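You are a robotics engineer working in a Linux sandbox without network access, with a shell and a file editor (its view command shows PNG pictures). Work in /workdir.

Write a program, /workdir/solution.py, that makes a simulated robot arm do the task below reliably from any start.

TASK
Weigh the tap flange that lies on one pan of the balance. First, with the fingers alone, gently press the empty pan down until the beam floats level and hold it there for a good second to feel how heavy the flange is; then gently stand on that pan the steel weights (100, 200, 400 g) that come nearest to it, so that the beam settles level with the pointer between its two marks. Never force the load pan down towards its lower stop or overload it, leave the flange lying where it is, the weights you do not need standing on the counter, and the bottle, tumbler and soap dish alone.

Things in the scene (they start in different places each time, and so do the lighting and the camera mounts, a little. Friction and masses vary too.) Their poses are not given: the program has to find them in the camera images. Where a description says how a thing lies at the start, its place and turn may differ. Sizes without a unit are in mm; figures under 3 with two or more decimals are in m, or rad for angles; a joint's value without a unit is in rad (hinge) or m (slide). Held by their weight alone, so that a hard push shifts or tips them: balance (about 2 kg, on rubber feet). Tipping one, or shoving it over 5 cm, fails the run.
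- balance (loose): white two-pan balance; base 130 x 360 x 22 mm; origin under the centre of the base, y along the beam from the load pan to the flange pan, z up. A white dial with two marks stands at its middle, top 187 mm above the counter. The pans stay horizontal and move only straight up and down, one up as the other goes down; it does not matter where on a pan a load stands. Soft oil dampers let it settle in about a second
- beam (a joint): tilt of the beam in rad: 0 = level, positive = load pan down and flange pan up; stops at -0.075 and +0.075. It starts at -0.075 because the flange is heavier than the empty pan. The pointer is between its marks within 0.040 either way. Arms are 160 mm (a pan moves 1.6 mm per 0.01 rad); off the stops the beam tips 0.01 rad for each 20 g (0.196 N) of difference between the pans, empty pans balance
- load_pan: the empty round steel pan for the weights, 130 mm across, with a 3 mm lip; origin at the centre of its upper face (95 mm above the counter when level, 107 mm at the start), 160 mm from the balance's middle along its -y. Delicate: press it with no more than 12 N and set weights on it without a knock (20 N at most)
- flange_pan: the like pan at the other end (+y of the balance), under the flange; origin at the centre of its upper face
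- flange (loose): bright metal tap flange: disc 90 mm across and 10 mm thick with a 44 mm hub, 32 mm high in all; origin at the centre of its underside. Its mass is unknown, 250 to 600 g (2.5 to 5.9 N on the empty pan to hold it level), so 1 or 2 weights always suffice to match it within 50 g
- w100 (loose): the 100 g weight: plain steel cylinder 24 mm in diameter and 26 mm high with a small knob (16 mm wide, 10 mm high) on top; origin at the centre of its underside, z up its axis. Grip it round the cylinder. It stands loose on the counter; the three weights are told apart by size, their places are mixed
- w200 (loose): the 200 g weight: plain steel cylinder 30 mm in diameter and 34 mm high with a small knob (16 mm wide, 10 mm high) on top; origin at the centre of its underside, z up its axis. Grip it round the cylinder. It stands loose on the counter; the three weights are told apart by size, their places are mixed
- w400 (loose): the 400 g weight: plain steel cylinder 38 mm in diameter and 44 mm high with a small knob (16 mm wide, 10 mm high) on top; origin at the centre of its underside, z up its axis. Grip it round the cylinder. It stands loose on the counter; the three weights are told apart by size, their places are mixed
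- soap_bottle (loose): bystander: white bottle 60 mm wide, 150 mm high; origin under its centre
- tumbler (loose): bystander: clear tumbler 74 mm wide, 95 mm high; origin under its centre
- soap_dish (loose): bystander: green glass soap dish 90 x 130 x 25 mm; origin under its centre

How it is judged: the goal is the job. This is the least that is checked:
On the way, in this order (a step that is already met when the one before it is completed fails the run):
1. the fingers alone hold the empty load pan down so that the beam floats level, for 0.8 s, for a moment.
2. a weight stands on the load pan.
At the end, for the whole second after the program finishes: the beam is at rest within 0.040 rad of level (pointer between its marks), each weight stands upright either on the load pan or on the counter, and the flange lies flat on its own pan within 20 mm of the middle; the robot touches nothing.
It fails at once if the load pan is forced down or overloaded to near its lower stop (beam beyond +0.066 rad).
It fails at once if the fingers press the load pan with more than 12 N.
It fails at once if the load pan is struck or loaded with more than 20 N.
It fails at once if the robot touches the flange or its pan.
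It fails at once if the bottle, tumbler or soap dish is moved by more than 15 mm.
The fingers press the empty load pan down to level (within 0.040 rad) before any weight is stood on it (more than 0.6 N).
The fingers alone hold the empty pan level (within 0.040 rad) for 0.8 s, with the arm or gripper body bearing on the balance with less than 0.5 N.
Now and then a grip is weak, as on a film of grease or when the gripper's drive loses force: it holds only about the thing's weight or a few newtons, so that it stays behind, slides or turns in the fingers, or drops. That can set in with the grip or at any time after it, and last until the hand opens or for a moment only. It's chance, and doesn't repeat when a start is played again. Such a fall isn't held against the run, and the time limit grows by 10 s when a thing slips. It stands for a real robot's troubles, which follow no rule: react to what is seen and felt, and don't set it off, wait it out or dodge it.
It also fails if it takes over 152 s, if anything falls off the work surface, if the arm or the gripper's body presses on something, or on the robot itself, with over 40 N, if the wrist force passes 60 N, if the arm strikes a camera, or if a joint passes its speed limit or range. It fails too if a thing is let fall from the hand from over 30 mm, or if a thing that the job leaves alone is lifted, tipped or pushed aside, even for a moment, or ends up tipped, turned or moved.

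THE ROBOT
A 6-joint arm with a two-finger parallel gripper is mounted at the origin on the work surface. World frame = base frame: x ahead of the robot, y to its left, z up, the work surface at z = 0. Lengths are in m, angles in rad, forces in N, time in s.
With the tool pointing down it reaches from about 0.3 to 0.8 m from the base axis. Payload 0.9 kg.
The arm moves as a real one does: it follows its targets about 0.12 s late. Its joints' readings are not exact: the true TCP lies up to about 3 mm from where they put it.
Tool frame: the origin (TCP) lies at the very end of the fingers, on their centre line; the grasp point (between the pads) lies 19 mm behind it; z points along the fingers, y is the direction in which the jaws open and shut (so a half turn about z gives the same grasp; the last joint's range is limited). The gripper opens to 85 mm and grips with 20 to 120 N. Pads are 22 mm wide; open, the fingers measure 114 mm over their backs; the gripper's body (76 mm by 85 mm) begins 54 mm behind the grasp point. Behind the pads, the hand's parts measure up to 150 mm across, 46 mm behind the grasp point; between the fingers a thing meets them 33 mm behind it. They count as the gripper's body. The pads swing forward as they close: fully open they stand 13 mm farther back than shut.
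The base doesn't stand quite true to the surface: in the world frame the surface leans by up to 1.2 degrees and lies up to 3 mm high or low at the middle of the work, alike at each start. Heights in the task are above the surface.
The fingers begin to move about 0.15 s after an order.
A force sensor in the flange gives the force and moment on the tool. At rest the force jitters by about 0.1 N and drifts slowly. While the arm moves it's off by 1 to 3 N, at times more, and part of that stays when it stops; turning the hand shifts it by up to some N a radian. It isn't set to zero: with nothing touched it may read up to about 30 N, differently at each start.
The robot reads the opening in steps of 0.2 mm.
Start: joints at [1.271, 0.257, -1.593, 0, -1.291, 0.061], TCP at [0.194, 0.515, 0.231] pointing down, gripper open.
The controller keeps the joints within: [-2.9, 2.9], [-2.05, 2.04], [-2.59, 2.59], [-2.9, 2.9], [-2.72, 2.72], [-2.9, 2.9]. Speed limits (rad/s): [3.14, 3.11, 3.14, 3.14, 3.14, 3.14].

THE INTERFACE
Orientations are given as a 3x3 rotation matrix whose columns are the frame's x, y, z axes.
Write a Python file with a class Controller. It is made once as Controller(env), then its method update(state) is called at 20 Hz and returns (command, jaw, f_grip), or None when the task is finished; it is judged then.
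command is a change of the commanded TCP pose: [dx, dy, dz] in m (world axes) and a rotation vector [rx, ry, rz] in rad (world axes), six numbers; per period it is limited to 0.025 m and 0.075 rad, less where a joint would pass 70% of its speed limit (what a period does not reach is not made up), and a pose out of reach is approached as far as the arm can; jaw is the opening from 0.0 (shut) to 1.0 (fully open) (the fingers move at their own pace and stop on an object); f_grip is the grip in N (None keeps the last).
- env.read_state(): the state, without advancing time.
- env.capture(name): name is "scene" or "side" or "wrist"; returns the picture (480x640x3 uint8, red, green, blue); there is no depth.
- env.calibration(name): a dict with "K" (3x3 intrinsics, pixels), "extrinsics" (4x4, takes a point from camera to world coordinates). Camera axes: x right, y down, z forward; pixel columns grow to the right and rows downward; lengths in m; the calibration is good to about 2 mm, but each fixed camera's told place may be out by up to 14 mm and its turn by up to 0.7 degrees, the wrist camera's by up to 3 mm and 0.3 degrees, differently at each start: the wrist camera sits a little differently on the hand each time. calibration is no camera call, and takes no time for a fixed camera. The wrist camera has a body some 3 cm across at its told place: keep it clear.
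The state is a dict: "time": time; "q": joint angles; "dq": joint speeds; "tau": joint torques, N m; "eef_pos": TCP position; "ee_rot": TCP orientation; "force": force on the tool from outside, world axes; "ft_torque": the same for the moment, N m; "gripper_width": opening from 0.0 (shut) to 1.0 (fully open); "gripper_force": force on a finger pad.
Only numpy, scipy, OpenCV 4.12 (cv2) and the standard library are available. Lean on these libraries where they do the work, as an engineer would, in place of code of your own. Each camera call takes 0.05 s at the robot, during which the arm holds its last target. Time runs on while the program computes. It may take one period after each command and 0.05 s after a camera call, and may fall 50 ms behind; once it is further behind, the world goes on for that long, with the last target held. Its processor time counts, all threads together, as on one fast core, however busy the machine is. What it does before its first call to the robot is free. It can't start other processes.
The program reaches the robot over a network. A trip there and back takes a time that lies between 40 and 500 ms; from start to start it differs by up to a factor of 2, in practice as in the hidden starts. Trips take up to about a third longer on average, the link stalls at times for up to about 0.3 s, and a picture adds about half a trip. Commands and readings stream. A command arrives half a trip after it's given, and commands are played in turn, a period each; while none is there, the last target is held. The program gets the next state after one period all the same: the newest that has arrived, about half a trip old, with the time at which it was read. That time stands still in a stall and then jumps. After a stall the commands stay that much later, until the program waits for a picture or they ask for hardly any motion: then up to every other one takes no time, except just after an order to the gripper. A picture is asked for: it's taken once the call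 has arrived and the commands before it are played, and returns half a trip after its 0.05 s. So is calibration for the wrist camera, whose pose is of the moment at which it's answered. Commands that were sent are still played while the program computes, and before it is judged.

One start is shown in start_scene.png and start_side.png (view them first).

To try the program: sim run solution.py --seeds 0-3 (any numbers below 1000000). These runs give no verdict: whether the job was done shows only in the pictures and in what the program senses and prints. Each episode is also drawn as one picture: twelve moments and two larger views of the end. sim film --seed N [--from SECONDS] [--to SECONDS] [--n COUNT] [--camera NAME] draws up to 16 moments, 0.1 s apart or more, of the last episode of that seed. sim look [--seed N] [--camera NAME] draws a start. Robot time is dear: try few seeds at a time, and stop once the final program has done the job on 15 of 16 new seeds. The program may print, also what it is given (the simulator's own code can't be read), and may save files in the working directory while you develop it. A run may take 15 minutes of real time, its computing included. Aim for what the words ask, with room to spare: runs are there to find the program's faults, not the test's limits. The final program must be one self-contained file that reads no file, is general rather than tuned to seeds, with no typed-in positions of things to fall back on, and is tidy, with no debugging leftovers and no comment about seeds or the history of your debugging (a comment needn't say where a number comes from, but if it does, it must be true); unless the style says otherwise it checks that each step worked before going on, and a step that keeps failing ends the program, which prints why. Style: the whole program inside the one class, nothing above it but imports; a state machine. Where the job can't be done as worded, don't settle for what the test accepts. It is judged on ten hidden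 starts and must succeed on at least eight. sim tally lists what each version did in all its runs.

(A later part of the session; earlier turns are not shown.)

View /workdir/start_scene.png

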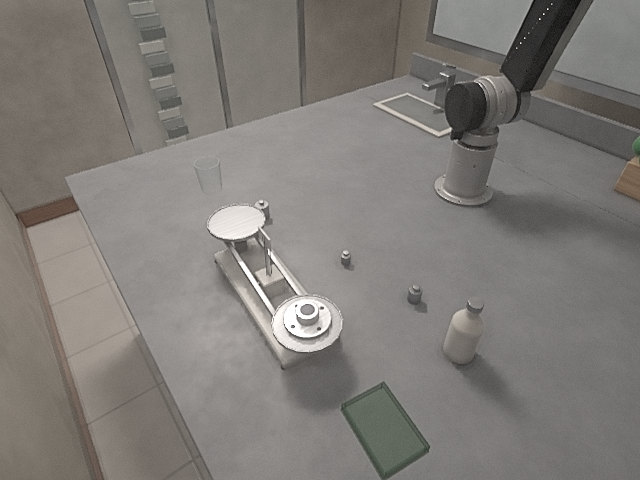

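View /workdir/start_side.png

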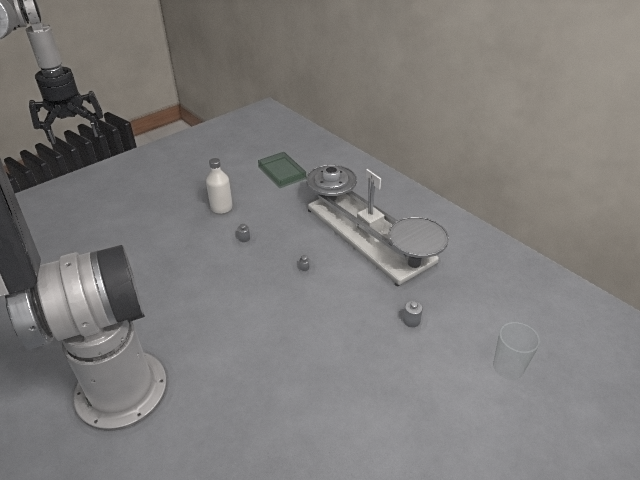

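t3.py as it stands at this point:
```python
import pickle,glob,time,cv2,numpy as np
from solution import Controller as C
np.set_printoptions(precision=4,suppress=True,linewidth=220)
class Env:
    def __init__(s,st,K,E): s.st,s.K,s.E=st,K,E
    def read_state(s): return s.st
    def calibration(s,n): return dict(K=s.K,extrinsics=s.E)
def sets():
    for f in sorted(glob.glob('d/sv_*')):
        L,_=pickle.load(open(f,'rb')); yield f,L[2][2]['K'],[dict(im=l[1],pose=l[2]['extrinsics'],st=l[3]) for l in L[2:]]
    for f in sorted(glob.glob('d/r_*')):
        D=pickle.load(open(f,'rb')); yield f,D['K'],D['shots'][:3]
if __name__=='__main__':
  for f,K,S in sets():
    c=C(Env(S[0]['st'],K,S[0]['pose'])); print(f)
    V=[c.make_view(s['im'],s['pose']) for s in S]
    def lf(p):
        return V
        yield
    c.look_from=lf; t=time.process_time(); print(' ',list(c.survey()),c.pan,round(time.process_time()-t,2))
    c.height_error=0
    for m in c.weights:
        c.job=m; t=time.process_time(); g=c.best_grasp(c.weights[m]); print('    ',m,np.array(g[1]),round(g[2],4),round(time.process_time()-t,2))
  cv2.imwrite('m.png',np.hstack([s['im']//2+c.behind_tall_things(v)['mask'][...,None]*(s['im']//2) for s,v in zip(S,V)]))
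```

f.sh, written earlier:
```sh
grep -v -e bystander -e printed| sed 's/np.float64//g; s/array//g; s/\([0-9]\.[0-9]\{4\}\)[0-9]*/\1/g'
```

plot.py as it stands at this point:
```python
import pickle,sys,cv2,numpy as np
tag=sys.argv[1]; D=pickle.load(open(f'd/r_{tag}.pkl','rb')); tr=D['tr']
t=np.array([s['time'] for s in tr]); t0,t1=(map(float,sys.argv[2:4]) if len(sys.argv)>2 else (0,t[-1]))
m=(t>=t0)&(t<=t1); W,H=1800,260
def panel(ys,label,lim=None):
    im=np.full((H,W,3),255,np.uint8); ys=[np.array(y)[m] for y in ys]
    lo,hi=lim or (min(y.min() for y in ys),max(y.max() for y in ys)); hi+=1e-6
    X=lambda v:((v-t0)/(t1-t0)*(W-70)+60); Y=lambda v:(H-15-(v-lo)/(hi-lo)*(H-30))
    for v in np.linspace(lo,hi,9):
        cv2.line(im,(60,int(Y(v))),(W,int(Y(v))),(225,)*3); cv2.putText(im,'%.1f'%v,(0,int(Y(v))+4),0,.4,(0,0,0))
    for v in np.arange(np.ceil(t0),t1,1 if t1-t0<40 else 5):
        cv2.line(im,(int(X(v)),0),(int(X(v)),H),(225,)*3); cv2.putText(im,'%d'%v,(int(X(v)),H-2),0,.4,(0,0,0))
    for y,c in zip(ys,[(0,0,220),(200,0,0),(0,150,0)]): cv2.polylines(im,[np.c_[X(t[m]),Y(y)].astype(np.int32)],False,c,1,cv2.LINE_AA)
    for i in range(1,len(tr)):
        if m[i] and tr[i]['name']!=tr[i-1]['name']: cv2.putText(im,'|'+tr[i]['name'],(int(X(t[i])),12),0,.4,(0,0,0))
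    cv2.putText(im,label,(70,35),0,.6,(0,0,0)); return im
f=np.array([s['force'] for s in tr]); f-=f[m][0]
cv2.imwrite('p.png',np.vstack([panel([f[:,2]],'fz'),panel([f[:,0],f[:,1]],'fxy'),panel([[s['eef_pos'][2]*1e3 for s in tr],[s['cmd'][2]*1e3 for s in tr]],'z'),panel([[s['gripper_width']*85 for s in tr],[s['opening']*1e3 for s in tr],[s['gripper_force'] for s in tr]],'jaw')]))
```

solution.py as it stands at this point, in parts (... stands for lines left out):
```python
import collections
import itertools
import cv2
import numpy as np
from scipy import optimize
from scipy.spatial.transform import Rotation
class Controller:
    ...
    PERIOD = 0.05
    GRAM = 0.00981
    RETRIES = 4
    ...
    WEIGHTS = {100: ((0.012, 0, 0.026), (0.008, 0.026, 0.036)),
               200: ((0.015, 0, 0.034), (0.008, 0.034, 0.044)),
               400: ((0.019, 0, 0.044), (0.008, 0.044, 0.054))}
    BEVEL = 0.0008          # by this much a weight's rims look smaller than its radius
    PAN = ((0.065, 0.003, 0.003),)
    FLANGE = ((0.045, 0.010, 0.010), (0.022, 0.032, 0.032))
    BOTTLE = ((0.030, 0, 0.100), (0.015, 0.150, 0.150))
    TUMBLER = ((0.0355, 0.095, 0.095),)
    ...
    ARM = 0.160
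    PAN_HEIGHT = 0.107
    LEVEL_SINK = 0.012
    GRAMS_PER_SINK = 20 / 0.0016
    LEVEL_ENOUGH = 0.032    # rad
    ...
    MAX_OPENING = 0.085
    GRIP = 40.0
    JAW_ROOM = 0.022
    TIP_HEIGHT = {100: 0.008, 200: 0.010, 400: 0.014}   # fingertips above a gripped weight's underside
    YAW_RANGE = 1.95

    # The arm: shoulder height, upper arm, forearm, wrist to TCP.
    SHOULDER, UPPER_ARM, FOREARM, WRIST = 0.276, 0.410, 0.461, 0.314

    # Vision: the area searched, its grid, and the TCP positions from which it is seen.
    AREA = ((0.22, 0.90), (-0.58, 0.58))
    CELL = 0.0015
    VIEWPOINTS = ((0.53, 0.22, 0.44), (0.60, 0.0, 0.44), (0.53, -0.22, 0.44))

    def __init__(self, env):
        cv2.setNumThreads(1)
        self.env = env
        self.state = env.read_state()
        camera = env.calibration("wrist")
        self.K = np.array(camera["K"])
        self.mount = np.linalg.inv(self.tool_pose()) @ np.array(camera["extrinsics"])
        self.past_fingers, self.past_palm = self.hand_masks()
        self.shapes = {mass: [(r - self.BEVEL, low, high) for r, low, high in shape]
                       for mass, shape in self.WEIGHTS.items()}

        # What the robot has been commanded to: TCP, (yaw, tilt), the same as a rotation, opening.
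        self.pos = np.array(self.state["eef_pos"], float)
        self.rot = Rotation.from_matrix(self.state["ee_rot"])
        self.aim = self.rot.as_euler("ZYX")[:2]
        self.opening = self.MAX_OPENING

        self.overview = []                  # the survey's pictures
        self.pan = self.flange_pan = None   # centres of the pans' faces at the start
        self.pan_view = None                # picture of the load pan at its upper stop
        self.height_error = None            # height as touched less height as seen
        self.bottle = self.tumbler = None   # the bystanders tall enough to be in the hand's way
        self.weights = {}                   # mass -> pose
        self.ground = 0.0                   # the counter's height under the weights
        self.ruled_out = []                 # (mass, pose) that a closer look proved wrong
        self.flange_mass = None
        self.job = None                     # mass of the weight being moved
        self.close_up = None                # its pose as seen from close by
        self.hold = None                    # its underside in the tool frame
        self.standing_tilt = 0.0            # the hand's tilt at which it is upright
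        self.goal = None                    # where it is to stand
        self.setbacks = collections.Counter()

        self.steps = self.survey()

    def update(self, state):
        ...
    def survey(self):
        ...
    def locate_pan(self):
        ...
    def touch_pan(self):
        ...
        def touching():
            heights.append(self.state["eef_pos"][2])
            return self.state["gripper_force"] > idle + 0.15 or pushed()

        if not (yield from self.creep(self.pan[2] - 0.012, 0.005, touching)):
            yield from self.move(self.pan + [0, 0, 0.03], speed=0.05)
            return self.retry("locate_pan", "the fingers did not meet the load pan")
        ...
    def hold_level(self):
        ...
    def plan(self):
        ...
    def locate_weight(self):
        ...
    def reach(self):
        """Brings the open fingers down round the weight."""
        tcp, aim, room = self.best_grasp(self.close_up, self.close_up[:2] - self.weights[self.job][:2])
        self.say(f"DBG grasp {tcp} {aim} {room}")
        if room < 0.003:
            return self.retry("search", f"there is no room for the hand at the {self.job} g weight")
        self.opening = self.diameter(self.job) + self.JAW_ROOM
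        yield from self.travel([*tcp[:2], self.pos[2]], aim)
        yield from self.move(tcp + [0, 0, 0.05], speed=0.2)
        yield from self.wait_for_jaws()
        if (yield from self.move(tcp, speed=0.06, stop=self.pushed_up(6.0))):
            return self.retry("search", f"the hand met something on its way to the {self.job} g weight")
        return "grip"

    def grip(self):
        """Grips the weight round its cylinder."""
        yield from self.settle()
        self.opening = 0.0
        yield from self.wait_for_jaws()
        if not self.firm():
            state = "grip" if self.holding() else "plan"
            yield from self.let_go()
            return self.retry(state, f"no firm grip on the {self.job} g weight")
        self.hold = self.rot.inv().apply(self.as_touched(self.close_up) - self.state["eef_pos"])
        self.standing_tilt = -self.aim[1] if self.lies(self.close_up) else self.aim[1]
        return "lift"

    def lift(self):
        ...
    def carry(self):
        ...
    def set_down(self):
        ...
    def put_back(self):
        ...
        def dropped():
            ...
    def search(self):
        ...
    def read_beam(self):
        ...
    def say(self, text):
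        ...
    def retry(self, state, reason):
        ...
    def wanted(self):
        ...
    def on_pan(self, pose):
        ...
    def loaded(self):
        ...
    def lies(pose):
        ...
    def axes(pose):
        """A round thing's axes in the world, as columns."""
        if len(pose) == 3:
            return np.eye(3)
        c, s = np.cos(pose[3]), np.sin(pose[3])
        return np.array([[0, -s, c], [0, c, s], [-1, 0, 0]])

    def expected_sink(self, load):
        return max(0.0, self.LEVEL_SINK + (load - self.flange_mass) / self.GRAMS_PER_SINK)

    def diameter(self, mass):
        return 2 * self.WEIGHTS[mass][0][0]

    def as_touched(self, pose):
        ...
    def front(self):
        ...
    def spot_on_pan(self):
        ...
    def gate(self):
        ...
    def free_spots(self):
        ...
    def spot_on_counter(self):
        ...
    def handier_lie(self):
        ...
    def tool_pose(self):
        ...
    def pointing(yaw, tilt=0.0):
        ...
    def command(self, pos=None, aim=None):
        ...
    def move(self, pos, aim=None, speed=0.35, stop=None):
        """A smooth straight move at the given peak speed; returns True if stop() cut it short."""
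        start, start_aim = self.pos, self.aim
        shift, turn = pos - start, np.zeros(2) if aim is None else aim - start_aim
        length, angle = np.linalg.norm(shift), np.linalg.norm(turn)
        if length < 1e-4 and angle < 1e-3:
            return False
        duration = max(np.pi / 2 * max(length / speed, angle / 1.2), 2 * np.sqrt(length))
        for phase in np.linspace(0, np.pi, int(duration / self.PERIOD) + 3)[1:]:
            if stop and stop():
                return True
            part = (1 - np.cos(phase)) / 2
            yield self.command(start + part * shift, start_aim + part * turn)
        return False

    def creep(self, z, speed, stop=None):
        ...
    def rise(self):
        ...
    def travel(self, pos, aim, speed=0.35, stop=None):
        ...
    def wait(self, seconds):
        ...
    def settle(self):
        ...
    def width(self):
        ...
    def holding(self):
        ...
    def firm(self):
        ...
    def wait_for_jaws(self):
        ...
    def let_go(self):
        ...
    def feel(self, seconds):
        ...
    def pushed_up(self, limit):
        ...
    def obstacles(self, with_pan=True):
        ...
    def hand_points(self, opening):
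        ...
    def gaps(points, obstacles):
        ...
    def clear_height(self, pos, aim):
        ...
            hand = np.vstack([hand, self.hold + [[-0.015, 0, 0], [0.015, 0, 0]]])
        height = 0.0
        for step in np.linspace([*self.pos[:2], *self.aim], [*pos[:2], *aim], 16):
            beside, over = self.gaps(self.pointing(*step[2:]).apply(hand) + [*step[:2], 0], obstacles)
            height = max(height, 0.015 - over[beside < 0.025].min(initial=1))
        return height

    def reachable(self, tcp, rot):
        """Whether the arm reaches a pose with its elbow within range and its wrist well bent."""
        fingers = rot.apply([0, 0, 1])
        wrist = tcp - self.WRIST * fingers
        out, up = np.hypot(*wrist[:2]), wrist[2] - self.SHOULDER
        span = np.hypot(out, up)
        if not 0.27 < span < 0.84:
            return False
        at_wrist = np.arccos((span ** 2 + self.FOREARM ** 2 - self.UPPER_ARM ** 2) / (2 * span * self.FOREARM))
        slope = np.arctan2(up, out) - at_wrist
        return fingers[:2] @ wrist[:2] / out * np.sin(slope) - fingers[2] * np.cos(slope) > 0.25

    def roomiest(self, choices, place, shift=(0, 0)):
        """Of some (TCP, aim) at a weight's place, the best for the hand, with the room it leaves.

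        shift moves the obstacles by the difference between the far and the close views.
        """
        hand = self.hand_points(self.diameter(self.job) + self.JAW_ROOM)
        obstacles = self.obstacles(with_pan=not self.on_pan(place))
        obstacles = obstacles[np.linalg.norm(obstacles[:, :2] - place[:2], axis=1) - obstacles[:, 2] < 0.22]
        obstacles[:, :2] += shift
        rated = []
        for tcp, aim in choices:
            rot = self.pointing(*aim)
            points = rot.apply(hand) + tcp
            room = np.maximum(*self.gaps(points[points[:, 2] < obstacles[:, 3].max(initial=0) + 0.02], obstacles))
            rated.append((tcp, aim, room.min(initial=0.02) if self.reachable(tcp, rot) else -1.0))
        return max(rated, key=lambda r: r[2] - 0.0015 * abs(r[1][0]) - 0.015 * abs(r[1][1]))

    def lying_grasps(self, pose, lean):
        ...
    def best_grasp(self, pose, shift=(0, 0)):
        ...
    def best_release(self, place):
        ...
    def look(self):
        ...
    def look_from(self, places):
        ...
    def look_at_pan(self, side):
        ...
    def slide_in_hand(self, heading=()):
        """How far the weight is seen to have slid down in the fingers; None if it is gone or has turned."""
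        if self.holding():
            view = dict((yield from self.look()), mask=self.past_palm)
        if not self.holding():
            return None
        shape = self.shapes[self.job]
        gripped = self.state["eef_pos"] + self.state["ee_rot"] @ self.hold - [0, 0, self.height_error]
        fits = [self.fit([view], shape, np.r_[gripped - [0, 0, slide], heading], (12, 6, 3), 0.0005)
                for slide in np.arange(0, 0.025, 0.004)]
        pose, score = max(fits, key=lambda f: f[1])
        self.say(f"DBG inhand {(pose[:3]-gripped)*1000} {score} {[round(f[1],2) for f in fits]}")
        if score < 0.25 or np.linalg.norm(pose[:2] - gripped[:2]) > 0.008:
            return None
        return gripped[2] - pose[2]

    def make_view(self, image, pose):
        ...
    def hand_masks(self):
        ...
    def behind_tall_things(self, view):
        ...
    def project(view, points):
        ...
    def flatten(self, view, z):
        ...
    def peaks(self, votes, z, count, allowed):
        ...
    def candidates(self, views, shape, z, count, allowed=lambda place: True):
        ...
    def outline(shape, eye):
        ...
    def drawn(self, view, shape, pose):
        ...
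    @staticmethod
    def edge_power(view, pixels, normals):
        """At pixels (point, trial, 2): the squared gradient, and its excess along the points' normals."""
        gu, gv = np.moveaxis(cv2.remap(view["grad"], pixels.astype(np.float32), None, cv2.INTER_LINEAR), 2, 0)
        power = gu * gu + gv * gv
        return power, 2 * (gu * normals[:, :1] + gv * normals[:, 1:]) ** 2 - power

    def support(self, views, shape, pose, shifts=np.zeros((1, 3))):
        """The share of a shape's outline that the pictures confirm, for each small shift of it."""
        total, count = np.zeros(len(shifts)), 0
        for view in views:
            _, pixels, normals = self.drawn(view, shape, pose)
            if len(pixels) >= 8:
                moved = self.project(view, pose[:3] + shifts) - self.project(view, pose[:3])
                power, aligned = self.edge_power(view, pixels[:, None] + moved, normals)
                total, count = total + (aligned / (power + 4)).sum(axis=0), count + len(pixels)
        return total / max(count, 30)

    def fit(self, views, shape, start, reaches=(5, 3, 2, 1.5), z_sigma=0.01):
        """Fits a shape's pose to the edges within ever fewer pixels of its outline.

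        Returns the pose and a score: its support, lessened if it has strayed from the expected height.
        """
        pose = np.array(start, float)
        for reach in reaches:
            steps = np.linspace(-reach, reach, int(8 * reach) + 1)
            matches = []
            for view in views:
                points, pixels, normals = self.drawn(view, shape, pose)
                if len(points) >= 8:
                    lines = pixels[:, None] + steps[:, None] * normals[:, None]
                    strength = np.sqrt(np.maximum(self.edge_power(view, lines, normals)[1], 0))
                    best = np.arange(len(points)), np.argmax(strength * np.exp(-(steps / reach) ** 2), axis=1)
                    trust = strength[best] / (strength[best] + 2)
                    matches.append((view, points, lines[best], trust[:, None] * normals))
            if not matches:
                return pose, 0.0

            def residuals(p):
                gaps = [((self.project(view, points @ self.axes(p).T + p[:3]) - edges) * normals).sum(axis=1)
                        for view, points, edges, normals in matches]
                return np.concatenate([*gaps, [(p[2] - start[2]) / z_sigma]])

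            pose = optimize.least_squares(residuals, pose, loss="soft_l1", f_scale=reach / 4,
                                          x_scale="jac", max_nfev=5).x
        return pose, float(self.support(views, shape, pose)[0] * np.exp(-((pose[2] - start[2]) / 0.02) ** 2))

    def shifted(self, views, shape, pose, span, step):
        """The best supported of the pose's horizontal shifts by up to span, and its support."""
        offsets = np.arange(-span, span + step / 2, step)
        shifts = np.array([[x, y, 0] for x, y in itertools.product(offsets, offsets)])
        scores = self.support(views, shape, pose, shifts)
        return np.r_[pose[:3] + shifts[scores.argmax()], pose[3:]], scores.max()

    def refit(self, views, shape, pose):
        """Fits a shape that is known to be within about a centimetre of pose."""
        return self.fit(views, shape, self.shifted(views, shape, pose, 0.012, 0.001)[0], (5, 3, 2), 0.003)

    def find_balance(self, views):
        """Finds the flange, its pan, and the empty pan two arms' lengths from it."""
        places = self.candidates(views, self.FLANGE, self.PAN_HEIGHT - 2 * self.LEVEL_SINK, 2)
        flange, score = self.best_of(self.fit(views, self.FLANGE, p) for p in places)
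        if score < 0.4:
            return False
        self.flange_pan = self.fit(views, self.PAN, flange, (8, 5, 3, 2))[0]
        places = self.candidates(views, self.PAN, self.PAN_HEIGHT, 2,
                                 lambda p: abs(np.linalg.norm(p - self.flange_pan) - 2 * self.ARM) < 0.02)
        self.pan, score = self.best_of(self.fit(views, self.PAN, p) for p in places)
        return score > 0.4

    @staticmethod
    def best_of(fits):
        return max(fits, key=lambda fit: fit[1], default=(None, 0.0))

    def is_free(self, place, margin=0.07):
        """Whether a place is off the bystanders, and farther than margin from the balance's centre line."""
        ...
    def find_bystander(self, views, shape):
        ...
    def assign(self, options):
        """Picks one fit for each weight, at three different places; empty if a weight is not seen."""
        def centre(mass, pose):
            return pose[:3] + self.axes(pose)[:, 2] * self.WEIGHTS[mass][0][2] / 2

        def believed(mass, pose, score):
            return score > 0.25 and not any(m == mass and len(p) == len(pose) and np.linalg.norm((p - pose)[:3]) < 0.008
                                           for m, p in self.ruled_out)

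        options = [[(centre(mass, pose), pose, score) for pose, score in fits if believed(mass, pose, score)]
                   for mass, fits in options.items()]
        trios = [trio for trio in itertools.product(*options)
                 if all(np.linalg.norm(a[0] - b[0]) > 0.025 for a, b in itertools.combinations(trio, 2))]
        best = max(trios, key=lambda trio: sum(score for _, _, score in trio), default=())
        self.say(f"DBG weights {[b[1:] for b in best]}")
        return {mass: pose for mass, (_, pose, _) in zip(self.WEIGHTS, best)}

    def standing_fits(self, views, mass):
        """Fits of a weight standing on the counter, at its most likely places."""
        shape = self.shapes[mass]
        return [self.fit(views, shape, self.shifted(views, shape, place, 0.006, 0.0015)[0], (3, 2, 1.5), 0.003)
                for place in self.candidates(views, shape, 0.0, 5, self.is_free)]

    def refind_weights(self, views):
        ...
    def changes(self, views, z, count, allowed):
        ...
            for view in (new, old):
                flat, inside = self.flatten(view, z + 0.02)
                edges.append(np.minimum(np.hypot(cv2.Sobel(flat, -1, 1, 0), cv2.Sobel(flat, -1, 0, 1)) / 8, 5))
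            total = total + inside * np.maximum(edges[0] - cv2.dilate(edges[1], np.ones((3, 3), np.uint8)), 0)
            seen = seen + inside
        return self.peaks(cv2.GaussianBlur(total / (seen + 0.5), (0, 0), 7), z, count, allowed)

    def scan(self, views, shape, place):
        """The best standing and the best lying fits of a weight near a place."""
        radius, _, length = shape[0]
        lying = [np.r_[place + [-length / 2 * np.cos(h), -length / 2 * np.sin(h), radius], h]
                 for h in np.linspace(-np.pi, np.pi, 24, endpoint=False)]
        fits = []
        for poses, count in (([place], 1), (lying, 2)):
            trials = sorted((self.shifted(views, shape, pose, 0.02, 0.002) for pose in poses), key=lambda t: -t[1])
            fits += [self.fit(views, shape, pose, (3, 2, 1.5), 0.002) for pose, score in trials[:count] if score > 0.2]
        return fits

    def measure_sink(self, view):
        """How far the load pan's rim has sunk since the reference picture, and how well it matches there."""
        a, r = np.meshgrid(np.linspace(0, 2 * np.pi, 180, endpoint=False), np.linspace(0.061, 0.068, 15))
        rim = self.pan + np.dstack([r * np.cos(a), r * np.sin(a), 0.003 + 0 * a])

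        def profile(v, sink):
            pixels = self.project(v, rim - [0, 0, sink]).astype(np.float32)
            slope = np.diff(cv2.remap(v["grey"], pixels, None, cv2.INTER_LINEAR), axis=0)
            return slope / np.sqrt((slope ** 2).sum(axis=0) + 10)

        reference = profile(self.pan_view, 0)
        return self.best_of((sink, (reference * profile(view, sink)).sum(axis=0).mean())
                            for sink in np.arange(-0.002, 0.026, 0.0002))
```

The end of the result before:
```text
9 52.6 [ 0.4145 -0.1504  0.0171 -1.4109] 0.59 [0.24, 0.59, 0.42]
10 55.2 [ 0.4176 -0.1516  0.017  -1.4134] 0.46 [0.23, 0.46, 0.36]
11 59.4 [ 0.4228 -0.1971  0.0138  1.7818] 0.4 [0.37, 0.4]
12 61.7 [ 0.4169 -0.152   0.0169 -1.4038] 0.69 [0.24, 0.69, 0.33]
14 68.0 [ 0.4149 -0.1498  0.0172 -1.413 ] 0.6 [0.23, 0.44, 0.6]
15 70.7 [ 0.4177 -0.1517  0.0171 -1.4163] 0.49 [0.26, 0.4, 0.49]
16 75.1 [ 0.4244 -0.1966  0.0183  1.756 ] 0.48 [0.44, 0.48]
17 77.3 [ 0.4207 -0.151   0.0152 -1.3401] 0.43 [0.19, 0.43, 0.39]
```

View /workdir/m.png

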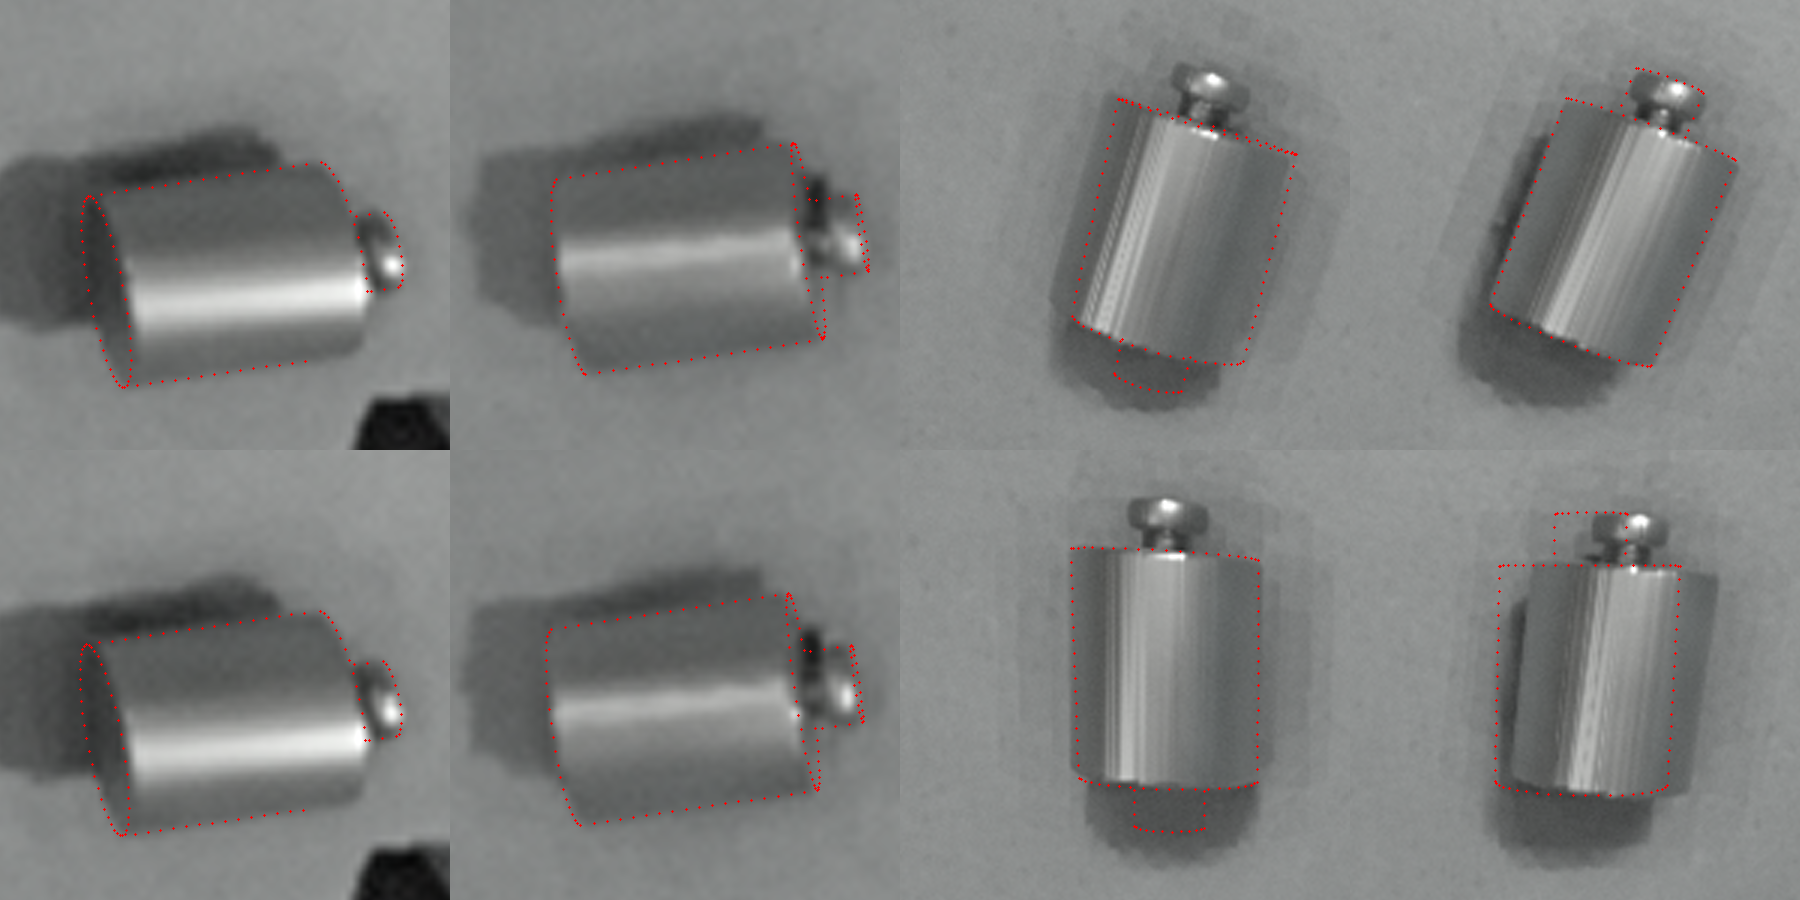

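```bash
cd /workdir; cat > ed3.py <<'E'
s=open('solution.py').read()
def R(a,b,n=1):
    global s
    assert s.count(a)==n,(s.count(a),a); s=s.replace(a,b)
def B(a,b,new):
    global s
    i=s.index(a); j=s.index(b,i); s=s[:i]+new+s[j:]
B('    def support(','    def fit(','''    def support(self, views, shape, pose, span=0.0, step=1.0):
        """The best supported of the pose's horizontal shifts by up to span, and the share of outline confirmed.

        The views' poses disagree a little, so each may be off by a pixel.
        """
        offsets = np.arange(-span, span + step / 2, step)
        shifts = np.array([[x, y, 0] for x, y in itertools.product(offsets, offsets)])
        total, count = np.zeros(len(shifts)), 0
        for view in views:
            _, pixels, normals = self.drawn(view, shape, pose)
            if len(pixels) < 8:
                continue
            moved = self.project(view, pose[:3] + shifts) - self.project(view, pose[:3])
            slack = [(0, 0)] if span else list(itertools.product((-1, 0, 1), repeat=2))
            power, aligned = self.edge_power(view, pixels[:, None] + moved + slack, normals)
            scores = (aligned / (power + 4)).sum(axis=0).astype(np.float32)
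            if span:
                grid = scores.reshape(len(offsets), -1)
                total += (grid + cv2.dilate(grid, np.ones((3, 3), np.uint8))).ravel() / 2
            else:
                total += scores.max()
            count += len(pixels)
        return np.r_[pose[:3] + shifts[total.argmax()], pose[3:]], total.max() / max(count, 30)

''')
R('float(self.support(views, shape, pose)[0] * np.exp','float(self.support(views, shape, pose)[1] * np.exp')
B('    def shifted(','    def find_balance','''    def refit(self, views, shape, pose):
        """Fits a weight that is known to be within about a centimetre of pose."""
        starts = [self.turned(shape, pose, a) for a in np.linspace(-0.4, 0.4, 9)] if self.lies(pose) else [pose]
        start = self.best_of(self.support(views, shape, p, 0.012, 0.001) for p in starts)[0]
        pose, score = self.fit(views, shape, start, (5, 3, 2), 0.003)
        if self.lies(pose):
            pose = max(pose, self.turned(shape, pose, np.pi), key=lambda p: self.detail_at_knob(views, shape, p))
        return pose, score

    def detail_at_knob(self, views, shape, pose):
        """The mean gradient where the knob would be: the shiny knob is far busier than the counter."""
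        _, low, high = shape[1]
        grid = itertools.product(np.linspace(-0.006, 0.006, 9), np.linspace(low + 0.004, high, 7))
        points = np.array([[0, y, z] for y, z in grid]) @ self.axes(pose).T + pose[:3]
        return np.mean([np.sqrt(self.edge_power(v, self.project(v, points)[:, None], np.ones((1, 2)))[0]) for v in views])

''')
R('self.shifted(views, shape, place, 0.006, 0.0015)','self.support(views, shape, place, 0.006, 0.0015)')
R('self.shifted(views, shape, pose, 0.02, 0.002)','self.support(views, shape, pose, 0.02, 0.002)')
R('''        radius, _, length = shape[0]
        lying = [np.r_[place + [-length / 2 * np.cos(h), -length / 2 * np.sin(h), radius], h]
                 for h in np.linspace(-np.pi, np.pi, 24, endpoint=False)]
''','''        radius, _, length = shape[0]
        along_x = np.r_[place + [-length / 2, 0, radius], 0.0]
        lying = [self.turned(shape, along_x, a) for a in np.linspace(-np.pi, np.pi, 24, endpoint=False)]
''')
R('(lying, 2)','(lying, 3)')
R('''    def expected_sink(''','''    def middle(self, shape, pose):
        """The centre of a weight's cylinder."""
        return pose[:3] + self.axes(pose)[:, 2] * shape[0][2] / 2

    def turned(self, shape, pose, angle):
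        """A lying weight's pose after a turn about its middle."""
        turned = pose + [0, 0, 0, angle]
        turned[:3] += self.middle(shape, pose) - self.middle(shape, turned)
        return turned

    def expected_sink(''')
R('''        def centre(mass, pose):
            return pose[:3] + self.axes(pose)[:, 2] * self.WEIGHTS[mass][0][2] / 2

''','')
R('''        options = [[(centre(mass, pose), pose, score) for pose, score in fits if believed(mass, pose, score)]
                   for mass, fits in options.items()]''','''        options = [[(self.middle(self.shapes[mass], pose), pose, score) for pose, score in fits
                    if believed(mass, pose, score)] for mass, fits in options.items()]''')
R('''        tcp, aim, room = self.best_grasp(self.close_up, self.close_up[:2] - self.weights[self.job][:2])
''','''        near, far = (self.middle(self.shapes[self.job], pose) for pose in (self.close_up, self.weights[self.job]))
        tcp, aim, room = self.best_grasp(self.close_up, (near - far)[:2])
''')
R('''        fits = [self.fit([view], shape, np.r_[gripped - [0, 0, slide], heading], (12, 6, 3), 0.0005)
                for slide in np.arange(0, 0.025, 0.004)]
''','''        starts = [self.support([view], shape, np.r_[gripped - [0, 0, slide], heading], 0.005, 0.0005)[0]
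                  for slide in np.arange(-0.003, 0.022, 0.003)]
        fits = [self.fit([view], shape, start, (5, 3), 0.002) for start in starts]
''')
R('''        self.standing_tilt = -self.aim[1] if''','''        self.hold[1] = 0.0
        self.standing_tilt = -self.aim[1] if''')
B('    def reachable(','    def roomiest','''    def joints(self, tcp, rot):
        """The directions of base, upper arm and forearm and the three wrist angles for a pose, and its span."""
        wrist = tcp - rot.apply([0, 0, self.WRIST])
        out, up = np.hypot(*wrist[:2]), wrist[2] - self.SHOULDER
        span, rise, base = np.hypot(out, up), np.arctan2(up, out), np.arctan2(wrist[1], wrist[0])
        upper, fore = (np.arccos(min((span ** 2 + a ** 2 - b ** 2) / (2 * span * a), 1))
                       for a, b in ((self.UPPER_ARM, self.FOREARM), (self.FOREARM, self.UPPER_ARM)))
        forearm = Rotation.from_euler("ZY", [base, np.pi / 2 - rise + fore])
        return np.r_[base, rise + upper, upper + fore, (forearm.inv() * rot).as_euler("ZYZ")], span

    def reachable(self, tcp, rot):
        """Whether the arm reaches a pose with its elbow within range and its wrist well bent."""
        q, span = self.joints(tcp, rot)
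        return 0.27 < span < 0.84 and np.sin(q[4]) * np.cos(q[3]) > 0.25

''')
R('"""The directions of base, upper arm and forearm and the three wrist angles for a pose, and its span."""','"""The joint angles for a pose, but for signs and offsets, and the distance from shoulder to wrist."""')
R('''        duration = max(np.pi / 2 * max(length / speed, angle / 1.2), 2 * np.sqrt(length))
''','''        path = [self.joints(start + t * shift, self.pointing(*(start_aim + t * turn)))[0] for t in np.linspace(0, 1, 9)]
        sweep = 8 * np.abs(np.diff(np.unwrap(path, axis=0), axis=0)).max()
        duration = max(np.pi / 2 * max(length / speed, angle / 1.3, sweep / self.JOINT_SPEED), 2 * np.sqrt(length))
''')
R('''0.276, 0.410, 0.461, 0.314
''','''0.276, 0.410, 0.461, 0.314
    JOINT_SPEED = 1.7       # rad/s, below the speed at which the robot cuts commands short
''')
open('solution.py','w').write(s)
E
python3 ed3.py; cat > t5.py <<'E'
from t3 import *
def mk(tag):
    D=pickle.load(open(f'd/r_{tag}.pkl','rb')); S=D['shots']; c=C(Env(S[0]['st'],D['K'],S[0]['pose']))
    for k in ('pan','flange_pan','pan_view','height_error','bottle','tumbler','weights','overview'): setattr(c,k,D[k])
    c.ground=-.001
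    return c,S,[c.make_view(s['im'],s['pose']) for s in S]
if __name__=='__main__':
  c,S,V=mk('top1'); c.job=400; c.weights[400]=np.array([.43,-.16,0])
  for i,j in ((8,11),(13,16)):
    t=time.process_time(); w=c.refind_weights(V[i:i+3]); print(time.process_time()-t)
    t=time.process_time(); print({m:c.refit(V[j:j+2],sh,w[400]) for m,sh in c.shapes.items()},time.process_time()-t)
    p=c.refit(V[j:j+2],c.shapes[400],w[400])[0]; print(c.detail_at_knob(V[j:j+2],c.shapes[400],p),c.detail_at_knob(V[j:j+2],c.shapes[400],c.turned(c.shapes[400],p,np.pi)))
  for tag in ('top1','018297','599223','634456','156333','667620','782088'):
    c,S,V=mk(tag); print(tag)
    for i,(s,v) in enumerate(zip(S,V)):
      if s['name'] in('lift','carry'):
        c.job=s['job']; c.hold=s['hold'].copy(); c.hold[1]=0; c.state=s['st']
        def lk():
            return v
            yield
        c.look=lk; t=time.process_time(); list(c.slide_in_hand([-1.373] if tag=='top1' and i==18 else ()))
  print(time.process_time()-t)
E
python3 t5.py| sed 's/np.float64//g; s/array//g; s/\([0-9]\.[0-9]\{4\}\)[0-9]*/\1/g'; python3 t3.py | grep -e weights -e bystander | sed 's/np.float64//g; s/array//g; s/\([0-9]\.[0-9]\{4\}\)[0-9]*/\1/g'
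```

```text
   3.6 s  DBG weights [(([ 0.5129, -0.2275, -0.0018]), 0.6601), (([ 0.4711,  0.107 , -0.0012]), 0.6289), (([ 0.4206, -0.1395,  0.0173, -1.3451]), 0.3176)]
1.2269
{100: (([ 0.4094, -0.1751,  0.0149,  1.4197]), 0.1008), 200: (([ 0.4221, -0.152 ,  0.0159, -1.4222]), 0.3724), 400: (([ 0.4163, -0.1431,  0.0174, -1.4355]), 0.2984)} 0.1596
5.8531 3.5312
   3.6 s  DBG weights [(([ 0.5127, -0.2278, -0.0035]), 0.6427), (([ 0.4713,  0.1067, -0.0005]), 0.6259), (([ 0.4292, -0.1908,  0.0152,  1.8053]), 0.4291)]
1.1807
{100: (([ 0.4301, -0.1861,  0.0176,  1.7266]), 0.1760), 200: (([ 0.4122, -0.1526,  0.0159,  4.8692]), 0.2233), 400: (([ 0.4174, -0.1526,  0.0182,  4.8718]), 0.5516)} 0.1440
8.4435 1.1584
top1
  39.8 s  DBG inhand [-0.0239  0.5277  0.6657] 0.5889 [0.57, 0.59, 0.57, 0.52, 0.4, 0.27, 0.29, 0.22, 0.21]
  84.4 s  DBG inhand [-0.5624  4.333  -0.2957] 0.7105 [0.69, 0.71, 0.71, 0.13, 0.14, 0.17, 0.14, 0.16, 0.13]
  92.3 s  DBG inhand [4.8645 4.5288 0.6591] 0.6456 [0.65, 0.63, 0.62, 0.57, 0.29, 0.3, 0.19, 0.21, 0.18]
 116.4 s  DBG inhand [-0.0915  0.7204  0.6711] 0.5409 [0.53, 0.54, 0.52, 0.48, 0.31, 0.32, 0.32, 0.21, 0.2]
 121.3 s  DBG inhand [0.2186 0.8179 1.0331] 0.5593 [0.55, 0.56, 0.54, 0.36, 0.38, 0.32, 0.22, 0.21, 0.19]
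018297
  42.1 s  DBG inhand [-0.8825 -0.2834  1.4459] 0.4427 [0.44, 0.44, 0.43, 0.41, 0.33, 0.27, 0.13, 0.23, 0.26]
  47.5 s  DBG inhand [ 0.9602 -0.4788  3.6933] 0.5236 [0.52, 0.52, 0.47, 0.43, 0.3, 0.26, 0.09, 0.14, 0.13]
  63.6 s  DBG inhand [  0.9461  -0.5322 -11.8485] 0.5706 [0.3, 0.3, 0.29, 0.3, 0.57, 0.56, 0.56, 0.49, 0.48]
  76.9 s  DBG inhand [  0.9792  -0.5245 -12.852 ] 0.5888 [0.28, 0.32, 0.34, 0.31, 0.57, 0.59, 0.55, 0.49, 0.45]
  90.1 s  DBG inhand [ 0.7434 -0.6229  0.7044] 0.6051 [0.6, 0.61, 0.57, 0.47, 0.33, 0.35, 0.29, 0.24, 0.14]
  94.4 s  DBG inhand [ 1.1356 -0.4371  1.1427] 0.6499 [0.65, 0.65, 0.62, 0.42, 0.36, 0.33, 0.29, 0.28, 0.16]
599223
  54.3 s  DBG inhand [2.1983 1.1171 2.1605] 0.7565 [0.76, 0.73, 0.7, 0.65, 0.49, 0.46, 0.46, 0.44, 0.45]
  60.5 s  DBG inhand [ 2.2844 -1.9849 -2.9642] 0.6551 [0.63, 0.63, 0.65, 0.66, 0.61, 0.57, 0.5, 0.51, 0.51]
  77.8 s  DBG inhand [-0.2022 -2.3501 -0.4158] 0.6541 [0.63, 0.65, 0.65, 0.64, 0.58, 0.46, 0.24, 0.23, 0.24]
  82.5 s  DBG inhand [ 0.3033 -2.4044  0.2928] 0.6419 [0.62, 0.64, 0.64, 0.62, 0.52, 0.43, 0.21, 0.19, 0.25]
634456
  40.9 s  DBG inhand [1.4715 0.859  2.2687] 0.4064 [0.41, 0.39, 0.38, 0.33, 0.31, 0.29, 0.18, 0.18, 0.18]
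  67.9 s  DBG inhand [1.6609 0.8463 2.9997] 0.4263 [0.43, 0.43, 0.4, 0.37, 0.31, 0.23, 0.18, 0.22, 0.21]
  73.7 s  DBG inhand [1.9268 0.6987 3.349 ] 0.5712 [0.57, 0.56, 0.53, 0.48, 0.3, 0.27, 0.22, 0.29, 0.24]
  89.8 s  DBG inhand [-0.3653  1.1795 -1.2723] 0.6428 [0.62, 0.63, 0.64, 0.62, 0.58, 0.49, 0.35, 0.43, 0.41]
  94.2 s  DBG inhand [1.5034 1.0382 1.0583] 0.5967 [0.58, 0.6, 0.56, 0.52, 0.46, 0.41, 0.42, 0.38, 0.34]
156333
  36.9 s  DBG inhand [-1.6673 -1.343   0.7783] 0.5370 [0.52, 0.54, 0.54, 0.5, 0.44, 0.14, 0.18, 0.17, 0.15]
  42.0 s  DBG inhand [ 0.4965 -1.8105  3.0872] 0.5998 [0.6, 0.59, 0.6, 0.57, 0.53, 0.36, 0.24, 0.24, 0.24]
  56.1 s  DBG inhand [ 0.832  -2.2086  2.5255] 0.6236 [0.62, 0.62, 0.51, 0.54, 0.35, 0.29, 0.28, 0.2, 0.15]
  59.8 s  DBG inhand [ 1.236  -1.757   3.3033] 0.7044 [0.7, 0.68, 0.49, 0.48, 0.42, 0.33, 0.33, 0.22, 0.21]
667620
  42.4 s  DBG inhand [ 1.6507 -0.5251  3.8189] 0.6253 [0.63, 0.6, 0.57, 0.51, 0.42, 0.32, 0.2, 0.19, 0.19]
  48.1 s  DBG inhand [ 1.2781 -0.4556  3.3569] 0.5033 [0.5, 0.5, 0.47, 0.4, 0.23, 0.25, 0.15, 0.16, 0.19]
  65.5 s  DBG inhand [ 1.2792 -0.5517  3.4713] 0.6163 [0.62, 0.58, 0.54, 0.28, 0.32, 0.32, 0.18, 0.21, 0.12]
  71.4 s  DBG inhand [ 1.3439 -0.3574  3.6888] 0.5958 [0.6, 0.55, 0.52, 0.3, 0.27, 0.33, 0.22, 0.2, 0.13]
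782088
  42.4 s  DBG inhand [1.4414 1.8791 2.8402] 0.4967 [0.5, 0.49, 0.45, 0.42, 0.35, 0.25, 0.21, 0.15, 0.2]
  47.5 s  DBG inhand [1.6557 1.5698 2.6107] 0.5547 [0.55, 0.53, 0.49, 0.45, 0.41, 0.28, 0.26, 0.28, 0.17]
  75.2 s  DBG inhand [1.1719 1.2088 2.3824] 0.6195 [0.62, 0.62, 0.59, 0.46, 0.44, 0.39, 0.38, 0.36, 0.21]
  79.2 s  DBG inhand [0.8115 1.3945 2.5944] 0.6836 [0.68, 0.67, 0.63, 0.39, 0.39, 0.38, 0.37, 0.34, 0.27]
0.0516
   4.0 s  DBG bystander [ 0.4379  0.374  -0.0047] 0.4965
   4.0 s  DBG bystander [ 0.5701 -0.3961 -0.002 ] 0.5376
   4.0 s  DBG weights [(([ 0.4235, -0.0463, -0.0037]), 0.6222), (([ 0.5409,  0.1582, -0.002 ]), 0.5973), (([ 0.4069, -0.1678, -0.0032]), 0.6696)]
   4.8 s  DBG bystander [ 0.5592  0.3036 -0.0039] 0.4492
   4.8 s  DBG bystander [ 0.5858 -0.4677 -0.0037] 0.5827
   4.8 s  DBG weights [(([ 0.4067,  0.2493, -0.0006]), 0.6128), (([ 0.4131, -0.1523, -0.0008]), 0.6644), (([ 0.5216, -0.2462, -0.0009]), 0.7453)]
   4.0 s  DBG bystander [0.4183 0.3769 0.0031] 0.5768
   4.0 s  DBG bystander [ 0.6279 -0.3996 -0.0049] 0.5297
   4.0 s  DBG weights [(([ 0.4794, -0.1251, -0.0015]), 0.5816), (([0.4119, 0.14  , 0.0006]), 0.5717), (([ 0.4206, -0.054 , -0.0008]), 0.6375)]
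   4.4 s  DBG bystander [0.5053 0.3613 0.0021] 0.5407
   4.4 s  DBG bystander [ 0.5694 -0.3989  0.0092] 0.3300
   4.4 s  DBG weights [(([ 0.4283, -0.1093, -0.0002]), 0.6398), (([ 0.4502, -0.3242, -0.0021]), 0.7076), (([0.4088, 0.1274, 0.0009]), 0.7185)]
   4.1 s  DBG bystander [0.5026 0.3846 0.0009] 0.5204
   4.1 s  DBG bystander [ 0.5892 -0.4041 -0.0022] 0.5716
   4.1 s  DBG weights [(([0.3958, 0.1576, 0.0035]), 0.6475), (([ 0.5229, -0.3482,  0.0022]), 0.5759), (([0.4879, 0.0376, 0.002 ]), 0.7120)]
   4.1 s  DBG bystander [0.5521 0.3537 0.0002] 0.3995
   4.1 s  DBG bystander [ 0.6784 -0.4236 -0.0018] 0.5458
   4.1 s  DBG weights [(([ 0.4929, -0.3528,  0.0007]), 0.6844), (([0.5176, 0.056 , 0.0006]), 0.6586), (([ 0.5076, -0.0976,  0.    ]), 0.7215)]
   3.8 s  DBG bystander [0.4092 0.3241 0.0048] 0.5534
   3.8 s  DBG bystander [ 0.6409 -0.4075 -0.0006] 0.4780
   3.8 s  DBG weights [(([0.4668, 0.0455, 0.0017]), 0.5532), (([ 0.4096, -0.3463, -0.0016]), 0.6566), (([ 0.5035, -0.0282,  0.0016]), 0.6329)]
   3.2 s  DBG bystander [ 0.5058  0.3516 -0.0006] 0.5695
   3.2 s  DBG bystander [ 0.5828 -0.4184 -0.0005] 0.4299
   3.2 s  DBG weights [(([ 0.4629, -0.1786, -0.0002]), 0.6942), (([ 0.5133, -0.0416,  0.0004]), 0.6984), (([0.4717, 0.1458, 0.0013]), 0.7461)]
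   3.2 s  DBG bystander [ 0.5632  0.4477 -0.002 ] 0.6355
   3.2 s  DBG bystander [ 0.5892 -0.4391 -0.0055] 0.4335
   3.2 s  DBG weights [(([0.4871, 0.1164, 0.0014]), 0.6286), (([0.4956, 0.0131, 0.0005]), 0.6671), (([ 0.5267, -0.1346, -0.001 ]), 0.6186)]
   3.7 s  DBG bystander [0.4145 0.4126 0.0049] 0.5503
   3.7 s  DBG bystander [ 0.5992 -0.4389  0.0063] 0.4135
   3.7 s  DBG weights [(([ 0.4923, -0.2215, -0.0006]), 0.5983), (([0.5017, 0.1738, 0.0029]), 0.6230), (([ 0.4455, -0.0288,  0.0008]), 0.6471)]
   3.6 s  DBG bystander [ 0.5509  0.4153 -0.0023] 0.5825
   3.6 s  DBG bystander [ 0.584  -0.4175  0.0007] 0.4271
   3.6 s  DBG weights [(([ 0.5131, -0.2273, -0.0013]), 0.6613), (([ 0.4714,  0.1067, -0.0003]), 0.6385), (([ 0.4335, -0.1619, -0.0021]), 0.6772)]
   3.3 s  DBG bystander [0.4054 0.3548 0.0002] 0.4933
   3.3 s  DBG bystander [ 0.591  -0.3933 -0.001 ] 0.6894
   3.3 s  DBG weights [(([ 0.414 , -0.1487, -0.0003]), 0.5866), (([0.5026, 0.1652, 0.0018]), 0.5497), (([0.5278, 0.0236, 0.0016]), 0.6712)]
   3.3 s  DBG bystander [ 0.4886  0.3921 -0.0027] 0.4212
   3.3 s  DBG bystander [ 0.6548 -0.4206  0.0113] 0.3121
   3.3 s  DBG weights [(([ 0.4271,  0.0127, -0.0006]), 0.5609), (([ 0.5123, -0.1954, -0.0004]), 0.6860), (([0.443 , 0.2208, 0.0006]), 0.7273)]
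   3.2 s  DBG bystander [0.4196 0.3747 0.0088] 0.4386
   3.2 s  DBG bystander [ 0.6294 -0.3989 -0.0036] 0.5555
   3.2 s  DBG weights [(([ 0.4796, -0.1247, -0.0007]), 0.5742), (([0.412 , 0.1396, 0.0003]), 0.5436), (([ 0.42  , -0.0544, -0.001 ]), 0.6242)]
   3.8 s  DBG bystander [ 0.463   0.3243 -0.0017] 0.5617
   3.8 s  DBG bystander [ 0.5906 -0.4272 -0.0025] 0.5417
   3.8 s  DBG weights [(([ 0.4308,  0.2616, -0.001 ]), 0.5143), (([ 0.4007, -0.1501, -0.0018]), 0.6490), (([ 0.5515, -0.2262, -0.0015]), 0.7516)]
   3.7 s  DBG bystander [ 0.4588  0.3286 -0.0027] 0.3991
   3.7 s  DBG bystander [ 0.6489 -0.3863 -0.0035] 0.6183
   3.7 s  DBG weights [(([ 0.3931, -0.2976, -0.    ]), 0.6607), (([ 0.4767, -0.1531, -0.004 ]), 0.5099), (([ 0.4325,  0.1429, -0.0015]), 0.6725)]
   3.7 s  DBG bystander [0.5187 0.3639 0.0021] 0.3950
   3.7 s  DBG bystander [ 0.6229 -0.4345 -0.0016] 0.5007
   3.7 s  DBG weights [(([ 0.3246, -0.2907, -0.0006]), 0.5996), (([0.4049, 0.1537, 0.0006]), 0.6110), (([ 0.4789, -0.0408,  0.0014]), 0.6556)]
   3.8 s  DBG bystander [ 0.4921  0.3563 -0.0047] 0.6019
   3.8 s  DBG bystander [ 0.5767 -0.3709 -0.0016] 0.5601
   3.8 s  DBG weights [(([ 0.4231, -0.1192, -0.0011]), 0.6467), (([0.4379, 0.0597, 0.0004]), 0.7082), (([ 0.4746, -0.0819, -0.0001]), 0.7225)]
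   3.6 s  DBG bystander [ 0.5509  0.4153 -0.0023] 0.5825
   3.6 s  DBG bystander [ 0.584  -0.4175  0.0007] 0.4271
   3.6 s  DBG weights [(([ 0.5131, -0.2273, -0.0013]), 0.6613), (([ 0.4714,  0.1067, -0.0003]), 0.6385), (([ 0.4335, -0.1619, -0.0021]), 0.6772)]
```

```bash
cd /workdir; cat > ed4.py <<'E'
s=open('solution.py').read()
def R(a,b,n=1):
    global s
    assert s.count(a)==n,(s.count(a),a); s=s.replace(a,b)
def B(a,b,new):
    global s
    i=s.index(a); j=s.index(b,i); s=s[:i]+new+s[j:]
B('    def refit(','    def detail_at_knob','''    def refit(self, views, shape, pose):
        """Fits a weight that is known to be within about a centimetre of pose."""
        if self.lies(pose):
            return self.fit_lying(views, shape, pose, np.linspace(-0.3, 0.3, 9), 0.001)
        return self.fit(views, shape, self.support(views, shape, pose, 0.012, 0.001)[0], (5, 3, 2), 0.003)

    def fit_lying(self, views, shape, pose, turns, step):
        """Fits a lying weight near pose, trying it turned by each of turns, and finds which end has the knob."""
        trials = [self.support(views, shape, self.turned(shape, pose, a), 0.018, step) for a in turns]
        fits = []
        for start, _ in sorted(trials, key=lambda trial: -trial[1])[:4]:
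            pose = self.fit(views, shape, start, (4, 3), 0.002)[0]
            pose = max(pose, self.turned(shape, pose, np.pi), key=lambda p: self.detail_at_knob(views, shape, p))
            fits.append(self.fit(views, shape, np.r_[pose[:2], start[2], pose[3]], (3, 2), 0.002))
        return self.best_of(fits)

''')
B('    def scan(','    def measure_sink','''    def scan(self, views, shape, place):
        """The best standing and the best lying fit of a weight near a place."""
        radius, _, length = shape[0]
        along_x = np.r_[place + [-length / 2, 0, radius], 0.0]
        return [self.fit(views, shape, self.support(views, shape, place, 0.02, 0.002)[0], (3, 2, 1.5), 0.002),
                self.fit_lying(views, shape, along_x, np.linspace(0, np.pi, 20, endpoint=False), 0.0015)]

''')
R('''        self.hold = self.rot.inv().apply(self.as_touched(self.close_up) - self.state["eef_pos"])
        self.hold[1] = 0.0
''','''        offsets = np.array([self.as_touched(self.close_up), self.close_up[:3]]) - self.state["eef_pos"]
        self.hold, self.hold_seen = self.rot.inv().apply(offsets) * [1, 0, 1]
''')
R('''        self.hold = None                    # its underside in the tool frame
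''','''        self.hold = self.hold_seen = None   # its underside in the tool frame, as touched and as seen
''')
R('''self.state["ee_rot"] @ self.hold - [0, 0, self.height_error]''','''self.state["ee_rot"] @ self.hold_seen''')
R('if score < 0.25 or np.linalg.norm(pose[:2] - gripped','if score < 0.32 or np.linalg.norm(pose[:2] - gripped')
open('solution.py','w').write(s)
E
python3 ed4.py; sed -i '/for tag in (.top1/,$d' t5.py; python3 t5.py | sh f.sh
```

```text
   3.6 s  DBG weights [(([ 0.5129, -0.2275, -0.0018]), 0.6601), (([ 0.4711,  0.107 , -0.0012]), 0.6289), (([ 0.4132, -0.1452,  0.0175,  5.2088]), 0.3026)]
1.3861
{100: (([ 0.4146, -0.1617,  0.0181,  4.9774]), 0.2053), 200: (([ 0.4124, -0.1538,  0.0184,  4.9238]), 0.4115), 400: (([ 0.4174, -0.1528,  0.0166,  4.8652]), 0.6005)} 0.4082
8.7730 1.7972
   3.6 s  DBG weights [(([ 0.5127, -0.2278, -0.0035]), 0.6427), (([ 0.4713,  0.1067, -0.0005]), 0.6259), (([ 0.4193, -0.1475,  0.0171,  4.9724]), 0.4024)]
1.3964
{100: (([ 0.4115, -0.1619,  0.0162,  4.8669]), 0.1868), 200: (([ 0.4091, -0.1542,  0.0178,  4.9981]), 0.3500), 400: (([ 0.4176, -0.1526,  0.018 ,  4.8638]), 0.6612)} 0.3966
8.4358 1.2003
```

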